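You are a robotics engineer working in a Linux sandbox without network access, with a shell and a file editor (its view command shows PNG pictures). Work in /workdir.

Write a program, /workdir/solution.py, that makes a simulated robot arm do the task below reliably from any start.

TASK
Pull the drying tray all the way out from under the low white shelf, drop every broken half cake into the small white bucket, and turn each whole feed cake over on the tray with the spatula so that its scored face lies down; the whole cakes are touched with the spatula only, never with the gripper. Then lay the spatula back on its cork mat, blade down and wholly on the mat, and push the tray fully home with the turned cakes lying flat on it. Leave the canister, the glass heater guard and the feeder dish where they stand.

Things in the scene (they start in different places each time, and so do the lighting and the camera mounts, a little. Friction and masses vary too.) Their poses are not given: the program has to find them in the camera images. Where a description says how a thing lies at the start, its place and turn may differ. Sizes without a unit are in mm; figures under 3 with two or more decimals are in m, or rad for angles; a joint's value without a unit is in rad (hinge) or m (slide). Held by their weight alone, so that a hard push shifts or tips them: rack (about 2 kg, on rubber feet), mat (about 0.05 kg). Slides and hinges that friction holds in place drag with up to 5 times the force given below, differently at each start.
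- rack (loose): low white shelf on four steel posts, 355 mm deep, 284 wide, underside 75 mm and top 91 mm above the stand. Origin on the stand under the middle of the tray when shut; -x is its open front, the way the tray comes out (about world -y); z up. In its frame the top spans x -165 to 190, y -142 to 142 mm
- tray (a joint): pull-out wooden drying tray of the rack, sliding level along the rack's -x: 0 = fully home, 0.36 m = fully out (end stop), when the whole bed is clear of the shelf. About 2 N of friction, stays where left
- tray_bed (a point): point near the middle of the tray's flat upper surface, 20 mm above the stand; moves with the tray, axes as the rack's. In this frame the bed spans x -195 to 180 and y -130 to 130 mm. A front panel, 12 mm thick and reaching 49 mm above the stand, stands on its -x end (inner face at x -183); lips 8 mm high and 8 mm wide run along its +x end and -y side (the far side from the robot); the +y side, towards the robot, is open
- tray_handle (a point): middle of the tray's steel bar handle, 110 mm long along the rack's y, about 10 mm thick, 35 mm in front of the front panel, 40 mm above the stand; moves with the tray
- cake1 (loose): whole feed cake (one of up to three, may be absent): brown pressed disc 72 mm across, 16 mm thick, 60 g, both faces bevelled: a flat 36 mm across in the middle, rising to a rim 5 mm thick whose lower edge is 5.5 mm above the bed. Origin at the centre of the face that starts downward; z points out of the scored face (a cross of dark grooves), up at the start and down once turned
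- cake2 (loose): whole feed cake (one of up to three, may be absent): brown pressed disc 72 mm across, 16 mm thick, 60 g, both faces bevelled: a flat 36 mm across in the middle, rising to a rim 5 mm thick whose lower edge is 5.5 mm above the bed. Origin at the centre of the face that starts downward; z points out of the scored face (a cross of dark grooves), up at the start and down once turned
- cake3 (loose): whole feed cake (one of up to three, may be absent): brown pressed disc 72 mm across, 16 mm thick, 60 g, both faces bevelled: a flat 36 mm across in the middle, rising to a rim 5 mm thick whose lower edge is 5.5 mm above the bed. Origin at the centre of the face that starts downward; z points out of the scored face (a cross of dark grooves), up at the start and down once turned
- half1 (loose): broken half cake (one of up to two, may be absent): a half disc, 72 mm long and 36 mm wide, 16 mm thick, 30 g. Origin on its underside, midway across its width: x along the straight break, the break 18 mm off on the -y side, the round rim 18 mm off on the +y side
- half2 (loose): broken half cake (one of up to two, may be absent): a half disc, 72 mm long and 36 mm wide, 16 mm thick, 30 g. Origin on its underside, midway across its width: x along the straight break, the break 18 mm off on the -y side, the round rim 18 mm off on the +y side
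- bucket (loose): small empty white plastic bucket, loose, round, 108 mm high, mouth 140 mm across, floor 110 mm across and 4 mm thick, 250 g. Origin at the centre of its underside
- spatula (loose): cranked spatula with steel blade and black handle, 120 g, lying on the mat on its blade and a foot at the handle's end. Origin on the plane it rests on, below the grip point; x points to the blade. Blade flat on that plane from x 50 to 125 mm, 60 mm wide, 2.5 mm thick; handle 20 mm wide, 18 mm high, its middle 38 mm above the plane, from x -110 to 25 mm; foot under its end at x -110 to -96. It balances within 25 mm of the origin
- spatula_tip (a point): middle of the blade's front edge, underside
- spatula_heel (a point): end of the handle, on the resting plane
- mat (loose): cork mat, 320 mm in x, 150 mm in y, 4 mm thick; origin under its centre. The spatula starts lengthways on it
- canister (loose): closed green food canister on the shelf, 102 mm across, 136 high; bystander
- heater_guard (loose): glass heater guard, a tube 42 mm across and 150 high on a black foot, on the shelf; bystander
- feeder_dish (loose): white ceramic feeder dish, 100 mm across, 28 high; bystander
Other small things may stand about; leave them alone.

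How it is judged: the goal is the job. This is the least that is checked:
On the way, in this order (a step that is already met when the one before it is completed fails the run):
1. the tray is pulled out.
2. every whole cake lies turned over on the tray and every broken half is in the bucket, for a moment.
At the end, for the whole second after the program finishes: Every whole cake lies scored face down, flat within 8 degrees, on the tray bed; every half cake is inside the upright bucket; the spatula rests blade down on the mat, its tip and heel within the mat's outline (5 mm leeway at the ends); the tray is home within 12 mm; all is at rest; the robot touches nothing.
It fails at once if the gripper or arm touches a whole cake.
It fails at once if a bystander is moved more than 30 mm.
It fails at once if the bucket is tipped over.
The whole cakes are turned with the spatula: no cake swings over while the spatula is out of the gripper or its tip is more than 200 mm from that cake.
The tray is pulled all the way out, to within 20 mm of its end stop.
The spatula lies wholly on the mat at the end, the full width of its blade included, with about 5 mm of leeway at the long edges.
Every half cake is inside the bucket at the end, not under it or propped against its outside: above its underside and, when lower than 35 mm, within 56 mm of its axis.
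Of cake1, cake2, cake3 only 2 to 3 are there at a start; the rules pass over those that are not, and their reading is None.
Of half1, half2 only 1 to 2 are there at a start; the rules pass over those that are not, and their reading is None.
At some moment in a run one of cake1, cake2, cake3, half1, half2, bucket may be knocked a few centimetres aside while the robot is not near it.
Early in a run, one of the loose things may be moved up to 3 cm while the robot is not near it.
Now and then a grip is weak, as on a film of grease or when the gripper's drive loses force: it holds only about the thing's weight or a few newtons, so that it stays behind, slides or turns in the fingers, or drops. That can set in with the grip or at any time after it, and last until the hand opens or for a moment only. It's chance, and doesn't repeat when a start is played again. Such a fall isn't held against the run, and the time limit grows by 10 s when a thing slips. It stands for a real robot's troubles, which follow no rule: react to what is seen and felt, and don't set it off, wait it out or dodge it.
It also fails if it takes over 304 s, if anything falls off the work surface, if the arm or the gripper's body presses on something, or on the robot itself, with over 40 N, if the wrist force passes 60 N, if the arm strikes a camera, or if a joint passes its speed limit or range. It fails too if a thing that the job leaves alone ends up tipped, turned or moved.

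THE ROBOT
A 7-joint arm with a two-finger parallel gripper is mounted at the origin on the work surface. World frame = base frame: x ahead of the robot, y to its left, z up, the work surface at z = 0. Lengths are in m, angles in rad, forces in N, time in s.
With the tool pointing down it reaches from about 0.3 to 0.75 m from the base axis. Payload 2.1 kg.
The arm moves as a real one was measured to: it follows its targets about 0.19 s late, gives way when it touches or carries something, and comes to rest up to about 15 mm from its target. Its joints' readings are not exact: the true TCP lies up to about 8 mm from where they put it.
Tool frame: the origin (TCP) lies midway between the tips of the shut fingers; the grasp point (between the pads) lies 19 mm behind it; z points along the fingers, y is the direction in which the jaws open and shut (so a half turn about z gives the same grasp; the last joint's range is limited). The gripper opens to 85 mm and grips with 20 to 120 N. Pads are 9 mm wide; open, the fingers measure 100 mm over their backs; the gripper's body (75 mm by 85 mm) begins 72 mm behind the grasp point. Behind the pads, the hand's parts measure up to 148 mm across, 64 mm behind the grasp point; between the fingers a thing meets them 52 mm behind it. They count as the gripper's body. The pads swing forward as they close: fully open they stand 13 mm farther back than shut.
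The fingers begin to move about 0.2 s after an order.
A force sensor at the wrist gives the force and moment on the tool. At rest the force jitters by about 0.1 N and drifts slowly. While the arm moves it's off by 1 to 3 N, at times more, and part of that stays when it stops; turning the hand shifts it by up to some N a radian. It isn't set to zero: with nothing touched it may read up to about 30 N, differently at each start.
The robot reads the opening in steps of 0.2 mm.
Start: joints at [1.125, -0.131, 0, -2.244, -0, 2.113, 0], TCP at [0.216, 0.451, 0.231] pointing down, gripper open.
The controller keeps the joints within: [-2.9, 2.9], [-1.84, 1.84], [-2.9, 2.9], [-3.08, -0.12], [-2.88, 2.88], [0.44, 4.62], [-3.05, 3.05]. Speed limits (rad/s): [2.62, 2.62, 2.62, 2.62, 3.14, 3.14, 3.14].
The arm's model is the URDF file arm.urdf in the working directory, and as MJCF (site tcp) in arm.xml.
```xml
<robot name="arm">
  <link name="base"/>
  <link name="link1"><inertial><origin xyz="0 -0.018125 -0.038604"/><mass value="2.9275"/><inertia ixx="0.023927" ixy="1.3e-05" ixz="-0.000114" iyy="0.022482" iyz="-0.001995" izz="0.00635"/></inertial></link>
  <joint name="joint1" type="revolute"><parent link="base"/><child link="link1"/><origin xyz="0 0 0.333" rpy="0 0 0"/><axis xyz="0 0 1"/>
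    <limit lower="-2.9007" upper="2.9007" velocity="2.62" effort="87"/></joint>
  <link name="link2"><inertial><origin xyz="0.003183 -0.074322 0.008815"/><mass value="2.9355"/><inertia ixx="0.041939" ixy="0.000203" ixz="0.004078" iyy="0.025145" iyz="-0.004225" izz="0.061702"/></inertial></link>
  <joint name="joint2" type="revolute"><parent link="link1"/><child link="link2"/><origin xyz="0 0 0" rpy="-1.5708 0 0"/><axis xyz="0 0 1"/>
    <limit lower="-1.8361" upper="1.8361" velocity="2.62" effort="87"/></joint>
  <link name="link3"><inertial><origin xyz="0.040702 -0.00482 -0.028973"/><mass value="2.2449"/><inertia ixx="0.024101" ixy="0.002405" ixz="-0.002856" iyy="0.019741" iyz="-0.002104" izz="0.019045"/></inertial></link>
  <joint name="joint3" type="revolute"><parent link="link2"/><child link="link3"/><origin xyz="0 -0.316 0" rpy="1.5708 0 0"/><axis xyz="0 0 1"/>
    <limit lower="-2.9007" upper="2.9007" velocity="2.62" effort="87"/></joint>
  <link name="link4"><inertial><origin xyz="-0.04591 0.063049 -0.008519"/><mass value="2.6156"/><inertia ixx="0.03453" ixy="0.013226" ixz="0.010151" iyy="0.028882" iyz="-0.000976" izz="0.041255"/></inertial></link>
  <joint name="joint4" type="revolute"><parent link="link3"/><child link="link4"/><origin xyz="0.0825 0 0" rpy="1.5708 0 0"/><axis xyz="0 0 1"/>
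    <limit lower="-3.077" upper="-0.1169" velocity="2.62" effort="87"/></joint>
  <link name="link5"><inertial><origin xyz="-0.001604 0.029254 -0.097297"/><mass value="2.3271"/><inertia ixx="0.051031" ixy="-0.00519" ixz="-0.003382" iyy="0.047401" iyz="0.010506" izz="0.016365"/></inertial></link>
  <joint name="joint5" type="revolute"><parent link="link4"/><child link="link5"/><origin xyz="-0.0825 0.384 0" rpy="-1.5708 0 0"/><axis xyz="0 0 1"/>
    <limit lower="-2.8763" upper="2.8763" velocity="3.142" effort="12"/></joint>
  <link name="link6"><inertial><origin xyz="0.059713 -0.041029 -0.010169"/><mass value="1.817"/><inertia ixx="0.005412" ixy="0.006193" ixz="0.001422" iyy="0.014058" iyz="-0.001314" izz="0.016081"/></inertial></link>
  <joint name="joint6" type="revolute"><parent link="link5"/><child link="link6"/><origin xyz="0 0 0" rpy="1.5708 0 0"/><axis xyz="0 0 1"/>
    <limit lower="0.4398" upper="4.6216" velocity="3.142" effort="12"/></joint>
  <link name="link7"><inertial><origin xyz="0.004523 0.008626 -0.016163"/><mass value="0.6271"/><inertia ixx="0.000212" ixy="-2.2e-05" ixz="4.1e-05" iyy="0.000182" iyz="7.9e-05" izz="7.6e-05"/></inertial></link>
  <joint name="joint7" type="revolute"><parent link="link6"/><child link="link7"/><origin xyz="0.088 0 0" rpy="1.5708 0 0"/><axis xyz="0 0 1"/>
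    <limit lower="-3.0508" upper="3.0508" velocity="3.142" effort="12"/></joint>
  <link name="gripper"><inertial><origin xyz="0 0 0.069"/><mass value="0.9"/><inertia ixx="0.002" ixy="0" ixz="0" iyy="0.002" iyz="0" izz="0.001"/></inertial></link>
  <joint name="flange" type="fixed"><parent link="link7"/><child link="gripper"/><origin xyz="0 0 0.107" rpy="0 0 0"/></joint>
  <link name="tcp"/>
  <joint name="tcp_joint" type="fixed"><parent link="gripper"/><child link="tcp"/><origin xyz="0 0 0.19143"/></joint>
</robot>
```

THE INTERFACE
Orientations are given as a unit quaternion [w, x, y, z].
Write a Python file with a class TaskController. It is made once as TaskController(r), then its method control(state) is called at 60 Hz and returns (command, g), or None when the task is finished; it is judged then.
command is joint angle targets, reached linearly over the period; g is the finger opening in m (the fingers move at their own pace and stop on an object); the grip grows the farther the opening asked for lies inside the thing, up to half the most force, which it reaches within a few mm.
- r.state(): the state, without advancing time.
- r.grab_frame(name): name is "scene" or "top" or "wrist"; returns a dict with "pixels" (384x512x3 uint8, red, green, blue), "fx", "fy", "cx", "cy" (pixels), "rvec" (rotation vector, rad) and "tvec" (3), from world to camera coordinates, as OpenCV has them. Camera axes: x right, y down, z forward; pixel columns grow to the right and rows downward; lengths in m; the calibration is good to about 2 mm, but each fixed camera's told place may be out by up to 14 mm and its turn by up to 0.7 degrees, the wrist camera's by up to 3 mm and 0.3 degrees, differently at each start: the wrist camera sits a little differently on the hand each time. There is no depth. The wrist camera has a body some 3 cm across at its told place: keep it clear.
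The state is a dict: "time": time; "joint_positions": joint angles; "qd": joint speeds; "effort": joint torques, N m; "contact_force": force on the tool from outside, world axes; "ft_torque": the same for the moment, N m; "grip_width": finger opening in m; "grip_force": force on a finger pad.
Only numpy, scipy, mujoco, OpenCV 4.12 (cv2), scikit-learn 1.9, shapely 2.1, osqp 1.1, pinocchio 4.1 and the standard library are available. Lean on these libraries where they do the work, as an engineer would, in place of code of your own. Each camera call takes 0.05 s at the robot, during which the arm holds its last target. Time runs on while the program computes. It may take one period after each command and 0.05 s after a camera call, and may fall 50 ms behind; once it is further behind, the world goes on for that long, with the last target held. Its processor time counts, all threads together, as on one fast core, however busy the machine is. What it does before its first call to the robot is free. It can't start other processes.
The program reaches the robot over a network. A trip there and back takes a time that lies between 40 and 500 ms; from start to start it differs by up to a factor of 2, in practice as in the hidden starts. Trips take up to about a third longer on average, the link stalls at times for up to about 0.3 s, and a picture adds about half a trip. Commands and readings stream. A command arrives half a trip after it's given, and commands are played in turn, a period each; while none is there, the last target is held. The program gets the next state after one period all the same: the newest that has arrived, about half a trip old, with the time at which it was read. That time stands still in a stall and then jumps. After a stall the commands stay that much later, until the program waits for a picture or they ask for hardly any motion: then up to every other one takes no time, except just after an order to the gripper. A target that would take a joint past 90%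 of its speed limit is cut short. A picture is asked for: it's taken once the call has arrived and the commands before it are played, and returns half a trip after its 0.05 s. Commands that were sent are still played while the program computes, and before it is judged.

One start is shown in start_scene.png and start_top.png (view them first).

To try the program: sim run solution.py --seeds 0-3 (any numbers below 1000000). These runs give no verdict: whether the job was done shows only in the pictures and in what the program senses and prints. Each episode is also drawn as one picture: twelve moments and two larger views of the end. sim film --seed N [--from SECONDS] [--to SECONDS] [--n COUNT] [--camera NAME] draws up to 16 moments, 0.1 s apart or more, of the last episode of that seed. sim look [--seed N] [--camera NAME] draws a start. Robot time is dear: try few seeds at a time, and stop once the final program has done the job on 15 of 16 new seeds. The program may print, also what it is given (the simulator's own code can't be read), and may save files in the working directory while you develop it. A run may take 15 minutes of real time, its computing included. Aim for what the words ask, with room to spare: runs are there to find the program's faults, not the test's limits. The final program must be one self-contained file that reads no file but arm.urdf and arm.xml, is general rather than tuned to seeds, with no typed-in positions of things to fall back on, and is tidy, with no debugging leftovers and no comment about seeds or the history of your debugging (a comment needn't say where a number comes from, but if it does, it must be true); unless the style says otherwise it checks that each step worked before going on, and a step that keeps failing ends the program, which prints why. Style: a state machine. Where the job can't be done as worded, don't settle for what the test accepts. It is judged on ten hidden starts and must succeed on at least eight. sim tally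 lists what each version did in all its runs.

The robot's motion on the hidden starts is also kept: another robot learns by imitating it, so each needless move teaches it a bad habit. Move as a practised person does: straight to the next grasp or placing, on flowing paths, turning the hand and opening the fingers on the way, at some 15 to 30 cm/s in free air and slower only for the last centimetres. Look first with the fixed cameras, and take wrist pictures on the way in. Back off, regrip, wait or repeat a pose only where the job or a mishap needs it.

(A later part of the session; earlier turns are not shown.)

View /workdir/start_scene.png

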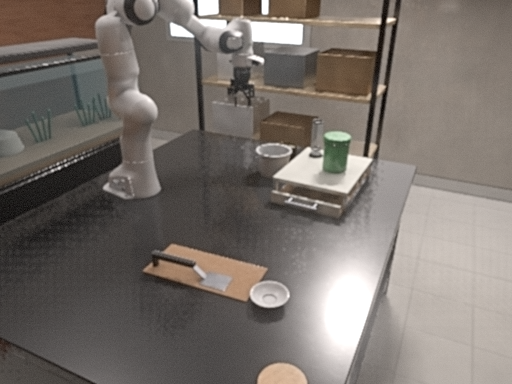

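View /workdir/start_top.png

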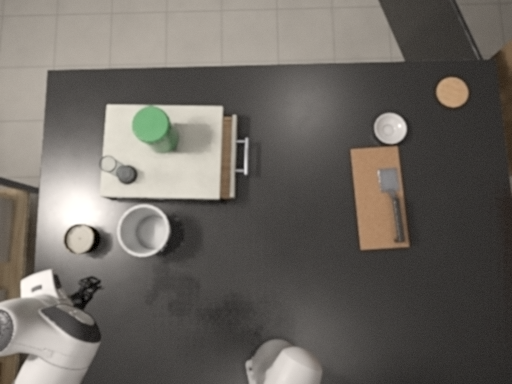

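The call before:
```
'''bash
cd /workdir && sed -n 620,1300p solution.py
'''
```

```text
def wait(seconds):
    for _ in range(int(seconds / DT)):
        yield


# ---------------------------------------------------------------- planning

HANDLE_OPENING, HALF_OPENING, SPATULA_OPENING = 0.032, 0.056, 0.044
FLIP_PITCH = 0.22
PRESS = 0.007  # how far below the bed the tip is sent: the arm gives way, and sags less near its base
FLIP_LENGTH = 0.082  # how far ahead a turned cake comes to lie
# The tip's path for a flip, from the cake's centre: (ahead, height above the bed, speed).
FLIP_PATH = [(-0.072, 0.032, 0.26), (-0.066, 0.006, 0.10), (-0.054, 0, 0.05), (-0.034, 0, 0.06), (-0.018, 0, 0.045),
             *((0.042 - 0.06 * np.cos(a), 0.06 * np.sin(a) - 0.003, 0.09) for a in np.radians(np.arange(10, 81, 10))),
             (0.070, 0.063, 0.12)]


def plan_flip(cake, cakes, tray, bucket):
    """The pose at the cake whose x axis is the best way to turn it over, or None if there is no room."""
    ahead = tray[3] - np.pi / 2
    others = [c.position for c in cakes if c is not cake]
    later = [place(np.r_[c.position, ahead], [FLIP_LENGTH, 0, 0]) for c in cakes if c is not cake and not c.turned]
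    swing = box(np.linspace(0.035, FLIP_LENGTH, 5), [0], [0])
    blade = box(np.linspace(-0.135, -0.02, 12), (-0.03, 0, 0.03), [0])
    behind = np.vstack([box([-0.19], (-0.06, 0.06), [0]), box((-0.25, -0.30), [0], [0])])
    best, best_value = None, -np.inf
    for skew in np.radians(np.arange(-60, 61, 4)):
        lane = np.r_[cake.position, ahead + skew]
        landing = place(lane, swing[-1:])
        room = min(inset(local(tray, landing), BED_AREA)[0] - CAKE_RADIUS,
                   gap(place(lane, swing), others, 2 * CAKE_RADIUS),
                   gap(place(lane, blade), others, CAKE_RADIUS),
                   local(tray, place(lane, blade))[:, 0].min() - BED_AREA[0, 0],
                   -inset(local(shifted(tray, [TRAVEL, 0, 0]), place(lane, behind)), SHELF_AREA).max(),
                   gap(place(lane, behind), [bucket], 0.080))
        value = min(room, 0.012) + 0.4 * np.clip(gap(landing, later, 2 * CAKE_RADIUS), -0.02, 0.01) - 0.01 * abs(skew)
        if room > 0.004 and value > best_value:
            best, best_value = lane, value
    return best


def finger_tips(pose, opening, width):
    """The level ground that the finger tips sweep as they shut on a thing of the given width."""
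    reach = np.linspace(width / 2, opening / 2 + 0.009, 6)
    return place(pose[:4], box((-0.006, 0.006), np.r_[reach, -reach], [0]))


def plan_half_grasp(half, cakes, tray):
    """Hand pose and finger opening for a half, clear of the whole cakes and of the tray's edges, or None."""
    across = [(x, 0, opening, 0.036, 0.001) for opening in (0.056, 0.046) for x in (0, -0.007, 0.007, -0.014, 0.014)]
    lengthways = [(0, np.pi / 2, 0.078, 0.064, -0.004)]  # wide open, the pads stand farther back
    on_bed = inset(local(tray, half[:3]), BED_AREA) > 0
    for from_cakes, from_edges in ((0.010, 0.002), (0.004, 0.002), (0.004, -np.inf)):
        for x, angle, opening, width, z in across + lengthways:
            pose = hand(place(half, [x, 0, z]), wrap(half[3] + angle, tray[3] - np.pi / 2, np.pi))
            tips = finger_tips(pose, opening, width)
            room = inset(local(tray, tips), BED_AREA) if on_bed else -inset(local(tray, tips), TRAY_AREA)
            if gap(tips, [c.position for c in cakes], CAKE_RADIUS) > from_cakes and room.min() > from_edges:
                return pose, opening
    return None


def plan_spatula_grasp(spatula, cakes, floor):
    """Hand pose for the spatula's handle that keeps the fingers off the whole cakes, or None.

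    Also returns how far behind the usual grip point it lies.
    """
    for lift, back in itertools.product((0, 0.004, 0.008), (0, 0.015, -0.015, 0.03, 0.045, 0.06)):
        axis = np.r_[place(spatula, GRIP_AXIS - [back, 0, 0]), spatula[3], np.clip(spatula[4], -0.3, 0.3)]
        pose = hand(place(axis, GRIP_POINT - GRIP_AXIS + lift * UP), *axis[3:])
        pose[2] = max(pose[2], floor + 0.002)
        below = [c.position for c in cakes if pose[2] < c.position[2] + 0.022]
        if gap(finger_tips(pose, SPATULA_OPENING, 0.018), below, CAKE_RADIUS) > 0.005:
            return pose, back
    return None


def plan_spatula_place(mat, tray):
    """Along the mat's middle, or as little beside it as keeps clear of the open tray's handle."""
    middle = np.r_[place(mat, MAT_HEIGHT * UP), wrap(mat[3], tray[3] - np.pi / 2, np.pi)]
    side = np.vstack([box(np.linspace(-0.11, 0.05, 17), [0.025], [0]), box(np.linspace(0.05, 0.125, 8), [0.03], [0])])
    front = place(tray, np.vstack([box([BAR_X], np.linspace(-0.06, 0.06, 13), [0]),
                                   box([-0.19], np.linspace(-0.13, 0.13, 27), [0])]))
    for aside in np.arange(0, 0.026, 0.005):
        pose = shifted(middle, [-0.0075, -aside, 0])
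        if gap(place(pose, side), front, 0.005) > 0.014:
            break
    return pose


# ---------------------------------------------------------------- the job

SPATULA_WEIGHT, FIRM_GRIP = 1.2, 20


class GiveUp(Exception):
    """A step keeps failing, or cannot be done."""


class TaskController:
    def __init__(self, r):
        self.robot = r
        self.state = r.state()
        self.motion = Motion(self.state["joint_positions"])
        self.opening = 0.085
        self.failures = Counter()
        self.on_loss = None  # while a thing is held: the state to enter if it leaves the fingers
        self.on_slack = None  # the same, if the fingers' force fails
        self.last_held = None  # hand pose at which the thing was last felt
        self.last_firm = 0.0

        self.rack = self.tray = self.mat = self.spatula = self.bucket = None
        self.rack_checked = self.mat_checked = False
        self.cakes, self.halves = [], []
        self.half_hint = 0.0  # where along the tray to look for the next half
        self.drop_point = None  # where a half fell that has not been found again
        self.bucket_fill = 0.0
        self.press = PRESS
        self.lowest_tip = np.inf
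        self.slip = None
        self.lane = self.target = None
        self.extra_looks = 0
        self.after_spatula = None  # the state that follows laying the spatula down
        self.closing = False
        self.machine = self.run()

    def control(self, state):
        self.state = state
        try:
            next(self.machine)
        except StopIteration:
            return None
        return self.motion.step(), self.opening

    def run(self):
        state = self.locate
        try:
            while state:
                self.log(state.__name__)
                state = yield from self.supervise(state())
            self.log("the job is done")
        except GiveUp as reason:
            self.log(f"giving up: {reason}")
            yield from self.motion.stop()

    def supervise(self, steps):
        """Run one state, breaking it off if the grip fails."""
        while True:
            recovery = self.feel_grip()
            if recovery:
                return recovery
            try:
                yield next(steps)
            except StopIteration as end:
                return end.value

    def feel_grip(self):
        """The state to enter if what the fingers hold is lost or has gone slack, else None."""
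        if not self.on_loss:
            return None
        time, width, force = (self.state[key] for key in ("time", "grip_width", "grip_force"))
        if width < 0.003:
            recovery = self.on_loss
            self.let_go(HANDLE_OPENING)
            self.failed("the grip was lost", allowed=6)
            return recovery
        if force > 0.5:
            self.last_held = self.measured()
        if force > FIRM_GRIP or width > 0.024:
            self.last_firm = time
        if self.on_slack and time > self.last_firm + 0.1:
            recovery, self.on_slack = self.on_slack, None
            self.log("the grip has gone slack")
            return recovery
        return None

    # ------------------------------------------------------------ helpers

    def log(self, text):
        print(f"{self.state['time']:6.1f} s  {text}")

    def failed(self, reason, allowed=3):
        self.failures[reason] += 1
        self.log(reason)
        if self.failures[reason] > allowed:
            raise GiveUp(f"{reason} ({self.failures[reason]} times)")

    def measured(self):
        return self.motion.arm.pose(self.state["joint_positions"])

    def look(self, camera):
        view = View(self.robot.grab_frame(camera))
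        self.state = self.robot.state()
        if camera == "wrist":
            view.hide(hand_solids(self.state["grip_width"]), self.measured())
        return view

    def grasp(self, pose, height, width, on_loss):
        """Sink onto a grasp and shut the fingers as the hand comes to rest."""
        yield from self.motion.lower(pose, height)
        yield from wait(0.3)
        travel, self.opening = self.opening - width, 0.0
        yield from wait(0.3 + travel / 0.14)
        self.on_loss, self.last_held, self.last_firm = on_loss, None, self.state["time"] + 0.3

    def let_go(self, opening):
        self.on_loss, self.on_slack, self.opening = None, None, opening
        self.motion.push[:] = 0

    def gently(self, moves, limit):
        """Make the moves unless the hand meets more than `limit` newtons; returns whether it did not."""
        rest = np.array(self.state["contact_force"])
        force = np.zeros(3)
        for _ in moves:
            force += 0.2 * (self.state["contact_force"] - rest - force)
            if np.linalg.norm(force) > limit:
                return False
            yield
        return True

    @property
    def ahead(self):
        """Heading across the tray, from its open side to its far lip."""
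        return self.tray[3] - np.pi / 2

    @property
    def out(self):
        return -local(self.rack, self.tray[:3])[0]

    def over_tray(self, x, y, z, pitch=0.0):
        return hand(place(self.tray, [x, y, z]), self.ahead, pitch)

    def surface_under(self, point):
        """Height, in the arm's coordinates, of what a thing dropped at a point lands on."""
        for pose, area, height in ((self.rack, SHELF_AREA, SHELF_HEIGHT), (self.tray, BED_AREA, BED_HEIGHT),
                                   (self.mat, MAT_AREA, MAT_HEIGHT)):
            if inset(local(pose, point), area) > 0:
                return self.tray[2] + height
        return self.tray[2]

    def see_bed(self, view, height_doubt):
        """Update the tray's pose and the list of whole cakes; returns the bed's map."""
        tray, share = view.fit(view.warmth, [BED], self.tray, [0.003, 0.003, height_doubt, 0.005], 0.08)
        if share > 0.6:
            self.tray = tray
        bed = BedMap(view, self.tray)
        seen = bed.cakes()
        distances = np.array([[np.linalg.norm(a.position - b.position) for b in seen] for a in self.cakes])
        distances = np.minimum(distances.reshape(len(self.cakes), len(seen)), 0.12)
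        pairs = {i: j for i, j in zip(*linear_sum_assignment(distances)) if distances[i, j] < 0.12}
        for i, cake in enumerate(self.cakes):
            if i in pairs:
                self.cakes[i] = seen[pairs[i]]
            elif view.share_seen(cake.position + CAKE) > 0.95:
                cake.turned = None
        self.cakes += [cake for j, cake in enumerate(seen) if j not in pairs.values() and not cake.turned]
        self.cakes.sort(key=lambda cake: -local(self.tray, cake.position)[0])
        return bed

    # ------------------------------------------------------------ the tray

    def locate(self):
        view = self.look("top")
        self.rack, self.mat, self.bucket = find_rack(view), find_mat(view), find_bucket(view)
        self.spatula = None if self.mat is None else find_spatula(view, self.mat)
        missing = [name for name in ("rack", "mat", "spatula", "bucket") if getattr(self, name) is None]
        if missing:
            self.failed(f"not seen from above: {', '.join(missing)}")
            yield from wait(0.3)
            return self.locate
        self.tray = self.rack
        return self.grip_handle

    def grip_handle(self):
        """Take hold of the tray's handle. Before closing, the same picture checks the laid spatula."""
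        self.opening = HANDLE_OPENING
        x, y = BAR_X, 0
        if self.closing and self.out > TRAVEL - 0.03:
            spatula = local(self.tray, self.spatula[:3])
            x, y = min(x, spatula[0] + 0.09), np.clip(spatula[1] - 0.06, 0, 0.05)
        yield from self.motion.arrive(self.over_tray(x, y, 0.17 + 0.03 * self.failures["the handle was not seen"]))
        view = self.look("wrist")
        tray = see_tray_front(view, self.tray)
        rack = self.rack if self.rack_checked or tray is None else see_rack(view, tray)
        if tray is None or rack is None:
            self.failed("the handle was not seen")
            return self.grip_handle
        if not self.rack_checked:
            # The top camera errs for the other things much as it did for the rack.
            for pose in (self.mat, self.spatula, self.bucket):
                pose[:3] += np.clip(rack[:3] - self.rack[:3], -0.025, 0.025)
        self.tray, self.rack, self.rack_checked = tray, rack, True
        if self.closing and self.out > TRAVEL - 0.03 and not self.spatula_on_mat(view):
            self.failed("the spatula is not wholly on the mat")
            self.closing = False
            return self.seek_spatula
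        yield from self.grasp(hand(place(self.tray, BAR_GRIP), self.ahead), 0.035, 0.010, self.lost_handle)
        return self.push_tray if self.closing else self.pull_tray

    def slide(self, goal):
        """Slide the held tray just past `goal`, supplying the drag that the wrist feels, and let go."""
        motion = self.motion
        way = np.sign(self.out - goal) * attitude(self.tray[3])[:, 0]
        rest = np.array(self.state["contact_force"])
        for _ in motion.go(motion.goal + np.r_[way * (abs(goal - self.out) + 0.005), 0, 0], 0.18):
            motion.push += 0.05 * (np.clip((rest - self.state["contact_force"]) @ way, 0, 11) * way - motion.push)
            yield
        yield from motion.stop()
        self.let_go(HANDLE_OPENING)
        yield from wait(0.35)

    def follow_handle(self, hand_pose):
        self.tray = np.r_[hand_pose[:2] - (attitude(self.tray[3]) @ BAR_GRIP)[:2], self.tray[2:]]

    def lost_handle(self):
        if self.last_held is not None:
            self.follow_handle(self.last_held)
        yield from self.motion.rise(0.05)
        return self.grip_handle

    def pull_tray(self):
        yield from self.slide(TRAVEL)
        view = self.look("top")
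        self.follow_handle(self.measured())
        score, tray = view.search(view.warmth, [BED], self.tray, 0.045, [0], 0.2, 2)
        spots = [local(tray, patch.mean(0)) for patch in BedMap(view, tray).patches()]
        self.half_hint = min((x for x, y, _ in spots if y < 0 and abs(x) < 0.12), default=0.0)
< truncated lines 328-377 >
...d(halves, key=lambda half: np.linalg.norm(half[:2] - self.motion.goal[:2]))
        self.drop_point = None
        return self.pick_half if self.halves else self.pick_spatula

    def pick_half(self):
        grasp = plan_half_grasp(self.halves[0], self.cakes, self.tray)
        if grasp is None:
            raise GiveUp("a half cannot be gripped without touching a whole cake")
        pose, self.opening = grasp
        yield from self.grasp(pose, 0.04, 0.032, self.lost_half)
        return self.drop_half

    def drop_half(self):
        motion = self.motion
        yaw = motion.goal[3]
        way = (self.bucket[:3] - motion.goal[:3]) * [1, 1, 0]
        distance = np.linalg.norm(way)
        way /= distance
        yield from motion.rise(0.05)
        yield from motion.go(hand(self.bucket[:3] - min(0.24, distance) * way + 0.16 * UP, yaw))
        while True:
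            height = 0.18 + 0.04 * self.failures["the bucket was not seen"]
            yield from motion.arrive(hand(self.bucket[:3] - 0.02 * way + height * UP, yaw))
            bucket = see_bucket(self.look("wrist"), self.bucket)
            if bucket is not None:
                break
            self.failed("the bucket was not seen")
        self.bucket = bucket
        yield from motion.go(hand(bucket[:3] + 0.112 * UP, yaw), 0.2)
        yield from wait(0.3)
        self.let_go(max(HALF_OPENING, self.state["grip_width"] + 0.012))
        yield from wait(0.5)
        fill = cake_in_bucket(self.look("wrist"), bucket)
        yield from motion.rise(0.04)
        if fill < 0.0004:
            self.failed("the half is not in the bucket")
            return self.lost_half
        self.halves.pop(0)
        return self.after_half(fill)

    def after_half(self, fill):
        self.bucket_fill = fill
        self.drop_point = None
        if self.halves:
            self.half_hint = local(self.tray, self.halves[0][:3])[0]
            return self.survey
        return self.pick_spatula

    def lost_half(self):
        self.halves.pop(0)
        self.drop_point = self.last_held[:3] if self.last_held is not None else None
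        yield from self.motion.rise(max(0.1 - self.motion.goal[2], 0))
        if self.drop_point is None:
            return self.survey
        spot = local(self.tray, self.drop_point)
        self.half_hint = spot[0]
        return self.survey if inset(spot, BED_AREA) > 0.03 else self.seek_half

    def seek_half(self):
        """Look round the place where a half fell: on the table, on the shelf and in the bucket."""
        self.opening = HALF_OPENING
        height = 0.27 + 0.05 * self.failures["not all pieces are in sight"]
        yield from self.motion.arrive(hand(np.r_[self.drop_point[:2], height], self.ahead))
        view = self.look("wrist")
        bucket = see_bucket(view, self.bucket)
        self.bucket = self.bucket if bucket is None else bucket
        loose = (view.warmth > 0.15) * view.free * (1 - view.cover([BUCKET_RIM], self.bucket))
        loose *= 1 - cv2.dilate(view.cover([BED], self.tray), np.ones((9, 9)))
        for blob in blobs(cv2.morphologyEx(loose, cv2.MORPH_OPEN, np.ones((7, 7))), 300):
            z = self.surface_under(view.ground(blob.mean(0), self.tray[2] + SHELF_HEIGHT))
            z = z if z > self.tray[2] + 2 * BED_HEIGHT else self.tray[2]
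            half = half_shaped(view.ground(blob, z + 0.008), z)
            if half is not None:
                self.halves.insert(0, half)
                self.drop_point = None
                yield from self.motion.go(hand(np.r_[half[:2], 0.17], wrap(half[3], self.ahead, np.pi)))
                return self.pick_half
        fill = cake_in_bucket(view, self.bucket)
        if fill > self.bucket_fill + 0.0005 or gap([self.drop_point], [self.bucket], 0.04) < 0:
            self.log("the half fell into the bucket")
            return self.after_half(fill)
        return self.survey

    # ------------------------------------------------------------ the spatula

    def pick_spatula(self):
        self.opening = SPATULA_OPENING
        yield from self.motion.arrive(hand(place(self.spatula[:4], [0.025, 0, 0.165]), self.spatula[3]))
        view = self.look("wrist")
        spatula = see_spatula(view, self.spatula)
        if spatula is None:
            self.failed("the spatula was not seen", allowed=4)
            return self.seek_spatula
        self.spatula = spatula
        if not self.mat_checked:
            view.hide(SPATULA, spatula)
            mat = see_mat(view, np.r_[self.mat[:2], spatula[2] - MAT_HEIGHT, self.mat[3]])
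            if mat is None:
                self.failed("the mat was not seen")
                return self.pick_spatula
            self.mat, self.mat_checked = mat, True
        yield from self.lift_spatula(hand(place(spatula, GRIP_POINT), spatula[3]))
        self.on_slack = self.slack_spatula
        return self.inspect

    def lift_spatula(self, pose):
        yield from self.grasp(pose, 0.04, 0.018, self.lost_spatula)
        self.motion.push[2] = SPATULA_WEIGHT
        yield from self.motion.rise(0.07)

    def holds_spatula_well(self, view):
        self.slip = see_slip(view, self.measured())
        if self.slip is None and self.state["grip_force"] > FIRM_GRIP:
            return True
        self.failed("the spatula is not firm in the fingers", allowed=4)
        self.after_spatula = self.pick_spatula
        return False

    def slack_spatula(self):
        self.forget_target()
        goal = self.motion.goal
        yield from self.motion.arrive(raised(goal, max(0.11 + 0.15 * goal[4] - goal[2], 0)), 0.15)
        if not self.holds_spatula_well(self.look("wrist")):
            return self.lay_spatula
        self.on_slack = self.slack_spatula
        return self.inspect

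    def forget_target(self):
        if self.target is not None:
            self.target.turned = None
        self.lane = None

    def lost_spatula(self):
        if self.last_held is not None:
            self.spatula = self.last_held
        self.forget_target()
        yield from self.motion.rise(0.03)
        return self.seek_spatula

    def spot_under(self, pose):
        return np.r_[pose[:2], self.surface_under(pose[:3]), pose[3]]

    def seek_spatula(self):
        """Look widely round the place where the spatula was last known to be."""
        self.opening = SPATULA_OPENING
        height = 0.25 + 0.04 * self.failures["the spatula was not seen"]
        yield from self.motion.arrive(hand(np.r_[self.spatula[:2], height], self.spatula[3]))
        spatula = see_fallen_spatula(self.look("wrist"), self.spot_under(self.spatula), 0.10, np.arange(-60, 61, 5))
        if spatula is None:
            self.failed("the spatula was not seen", allowed=4)
            return self.seek_spatula
        self.spatula = spatula
        level = abs(spatula[4]) < 0.04 and abs(spatula[5]) < 0.15
        on_mat = inset(local(self.mat, spatula[:3]), MAT_AREA) > 0.02
        return self.pick_spatula if level and on_mat else self.retrieve_spatula

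    def retrieve_spatula(self):
        """Pick the spatula up from where it fell, to bring it back to the mat."""
        spot = self.spot_under(np.r_[place(self.spatula, GRIP_AXIS), self.spatula[3]])
        yield from self.motion.arrive(hand(place(spot, [0.02, 0, 0.175]), spot[3]))
        view = self.look("wrist")
        spatula = see_fallen_spatula(view, spot, 0.02, [-4, 0, 4])
        if spatula is None:
            self.failed("the spatula was not seen", allowed=4)
            return self.seek_spatula
        self.spatula = spatula
        view.hide(SPATULA, spatula)
        self.see_bed(view, 1e-4)
        grasp = plan_spatula_grasp(spatula, self.cakes, spot[2])
        if grasp is None:
            raise GiveUp("the spatula cannot be gripped without touching a whole cake")
        pose, back = grasp
        yield from self.lift_spatula(pose)
        yield from self.motion.rise(0.03)
        self.slip, self.after_spatula = (back, 0), self.pick_spatula
        return self.lay_spatula if abs(spatula[5]) < np.pi / 4 else self.right_spatula

    def right_spatula(self):
        """Roll a spatula that was gripped on its side most of the way upright, and let it down beside the tray."""
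        self.failed("the spatula lay toppled")
        side = np.sign(self.spatula[5])
        spot = local(self.tray, self.mat[:3])
        spot = np.r_[place(self.tray, [min(spot[0], BAR_X - 0.17), spot[1], MAT_HEIGHT]), self.ahead]
        yaw = self.ahead if side > 0 else self.ahead + np.pi + 0.35
        pose = hand(spot[:3] + 0.056 * UP, yaw, 0, -1.08 * side)
        yield from self.motion.go(hand(spot[:3] + 0.15 * UP, yaw))
        yield from self.gently(self.motion.lower(pose, 0.04), 9)
        yield from wait(0.35)
        self.let_go(SPATULA_OPENING)
        self.slip, self.spatula = None, np.r_[spot[:3], yaw]
        yield from wait(0.5)
        yield from self.motion.go(np.r_[place(spot, [0, 0.035, 0.060]), pose[3:]], 0.06)
        yield from self.motion.rise(0.06)
        return self.seek_spatula

    def lay_spatula(self):
        self.on_slack = None
        self.spatula = plan_spatula_place(self.mat, self.tray)
        yaw = self.spatula[3]
        slide, turned = self.slip or (0, 0)
        pitch = np.clip(-turned, -0.35, 0.35)
        sole = (SPATULA_SOLE - GRIP_AXIS + [slide, 0, 0]) @ attitude(0, pitch + turned).T
        axis = place(self.spatula, [GRIP_AXIS[0] - slide, 0, -sole[:, 2].min() - 0.0005])
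        pose = hand(axis - attitude(yaw, pitch) @ (GRIP_AXIS - GRIP_POINT), yaw, pitch)
        yield from self.motion.go(raised(pose, 0.085))
        yield from self.gently(self.motion.lower(pose, 0.025), 9)
        yield from wait(0.35)
        self.let_go(SPATULA_OPENING)
        self.slip = None
        yield from wait(0.35)
        yield from self.motion.rise(0.06)
        self.closing = self.after_spatula == self.grip_handle
        return self.after_spatula

    def spatula_on_mat(self, view):
        spatula = see_spatula(view, self.spatula, 0.04)
        if spatula is None:
            return False
        self.spatula = spatula
        margin = inset(local(self.mat, place(spatula, SPATULA_SOLE)), MAT_AREA).min()
        self.log(f"the spatula lies {margin * 1000:.0f} mm inside the mat's edge")
        return margin > 0.004

    # ------------------------------------------------------------ the whole cakes

    def viewpoint(self):
        """Where the wrist camera sees, past the spatula, the cake just moved and the next one."""
        unsure = [local(self.tray, c.position) for c in self.cakes if c.turned is None]
        waiting = [local(self.tray, c.position) for c in self.cakes if c.turned is False]
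        x, y = (waiting[0][0] - 0.028, min(0.035, waiting[0][1] + 0.04)) if waiting else (-0.2, 0.035)
        if unsure:
            side = np.clip(x - unsure[0][0], 0.10, 0.125) if x > unsure[0][0] else np.clip(x - unsure[0][0], -0.125, -0.08)
            x, y = unsure[0][0] + side * (-1) ** self.extra_looks, min(y, unsure[0][1] + 0.075)
        return self.over_tray(np.clip(x, -0.22, 0.11), y - 0.02 * self.extra_looks, 0.15 + 0.03 * self.extra_looks, -0.15)

    def lies_flat(self, cake):
        """Whether a cake is clear of the lips and of the other cakes."""
        others = [c.position for c in self.cakes if c is not cake]
        return (inset(local(self.tray, cake.position), BED_AREA + [(0, 0), (0, 0.015)]) > CAKE_RADIUS - 0.004
                and gap([cake.position], others, 2 * CAKE_RADIUS) > -0.004)

    def inspect(self):
        """Check the grip and the cakes, and choose what the spatula does next."""
        yield from self.motion.arrive(self.viewpoint())
        view = self.look("wrist")
        if not self.holds_spatula_well(view):
            return self.lay_spatula
        view.hide([HANDLE * [1, 1.15, 1], BLADE], shifted(self.measured(), -GRIP_POINT))
        bed = self.see_bed(view, 1e-4)
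        self.log("cakes: " + ", ".join({True: "turned", False: "scored", None: "unseen"}[c.turned] for c in self.cakes))
        if any(cake.turned is None for cake in self.cakes):
            self.failed("a whole cake is not in sight", allowed=5)
            self.extra_looks += 1
            return self.inspect
        self.extra_looks = 0
        lane, self.lane, self.target = self.lane, None, None
        if not self.failures["a half is left on the tray"] and bed.halves(self.cakes):
            self.failed("a half is left on the tray")
            self.after_spatula = self.survey
            return self.lay_spatula
        waiting = [cake for cake in self.cakes if not cake.turned]
        if lane is not None and any(abs(local(lane, cake.position)[1]) < 0.03 for cake in waiting):
            self.failed("a cake did not turn over", allowed=6)
            if self.failures["a cake did not turn over"] % 2 == 0:
                self.after_spatula = self.pick_spatula
                return self.lay_spatula
        for cake in waiting:
            self.target, self.lane = cake, plan_flip(cake, self.cakes, self.tray, self.bucket)
            if self.lane is not None:
                return self.flip
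        awry = waiting or sorted((cake for cake in self.cakes if not self.lies_flat(cake)),
                                 key=lambda cake: -local(self.tray, cake.position)[1])
        if awry:
            self.failed("a cake has no room", allowed=5)
            self.target = awry[0]
            return self.draw_back
        self.after_spatula = self.grip_handle
        return self.lay_spatula

    def stroke(self, lane, path, pitch):
        """Lead the blade's tip along a path in a lane, pressing it on the bed where the path's height is 0."""
        self.lowest_tip = np.inf
        for ahead, height, speed in path:
            if height == 0:
                over_bed = local(self.tray, place(lane, [ahead, 0, 0]))[1] < BED_AREA[1, 1] - 0.004
                height = -self.press if over_bed else 0.005 - self.press
            for _ in self.motion.go(blade_at(place(lane, [ahead, 0, height]), lane[3], pitch), speed):
                self.lowest_tip = min(self.lowest_tip, place(self.measured(), TIP - GRIP_POINT)[2] - lane[2])
                yield

    def flip(self):
        cake = self.target
        if (yield from self.gently(self.stroke(self.lane, FLIP_PATH, FLIP_PITCH), 8)):
            cake.position = place(self.lane, [FLIP_LENGTH, 0, 0])
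            # A tip that touched the bed stayed above its goal. Aim for a light touch next time.
            held_up = self.lowest_tip + self.press
            self.press = np.clip(self.press + np.clip(0.002 - held_up, -0.001, 0.002), PRESS - 0.001, PRESS + 0.005)
        else:
            self.failed("the blade met resistance")
            yield from self.motion.rise(0.05)
        cake.turned = None
        return self.inspect

    def draw_back(self):
        """Hook the blade behind a cake and draw it towards the tray's open side."""
```

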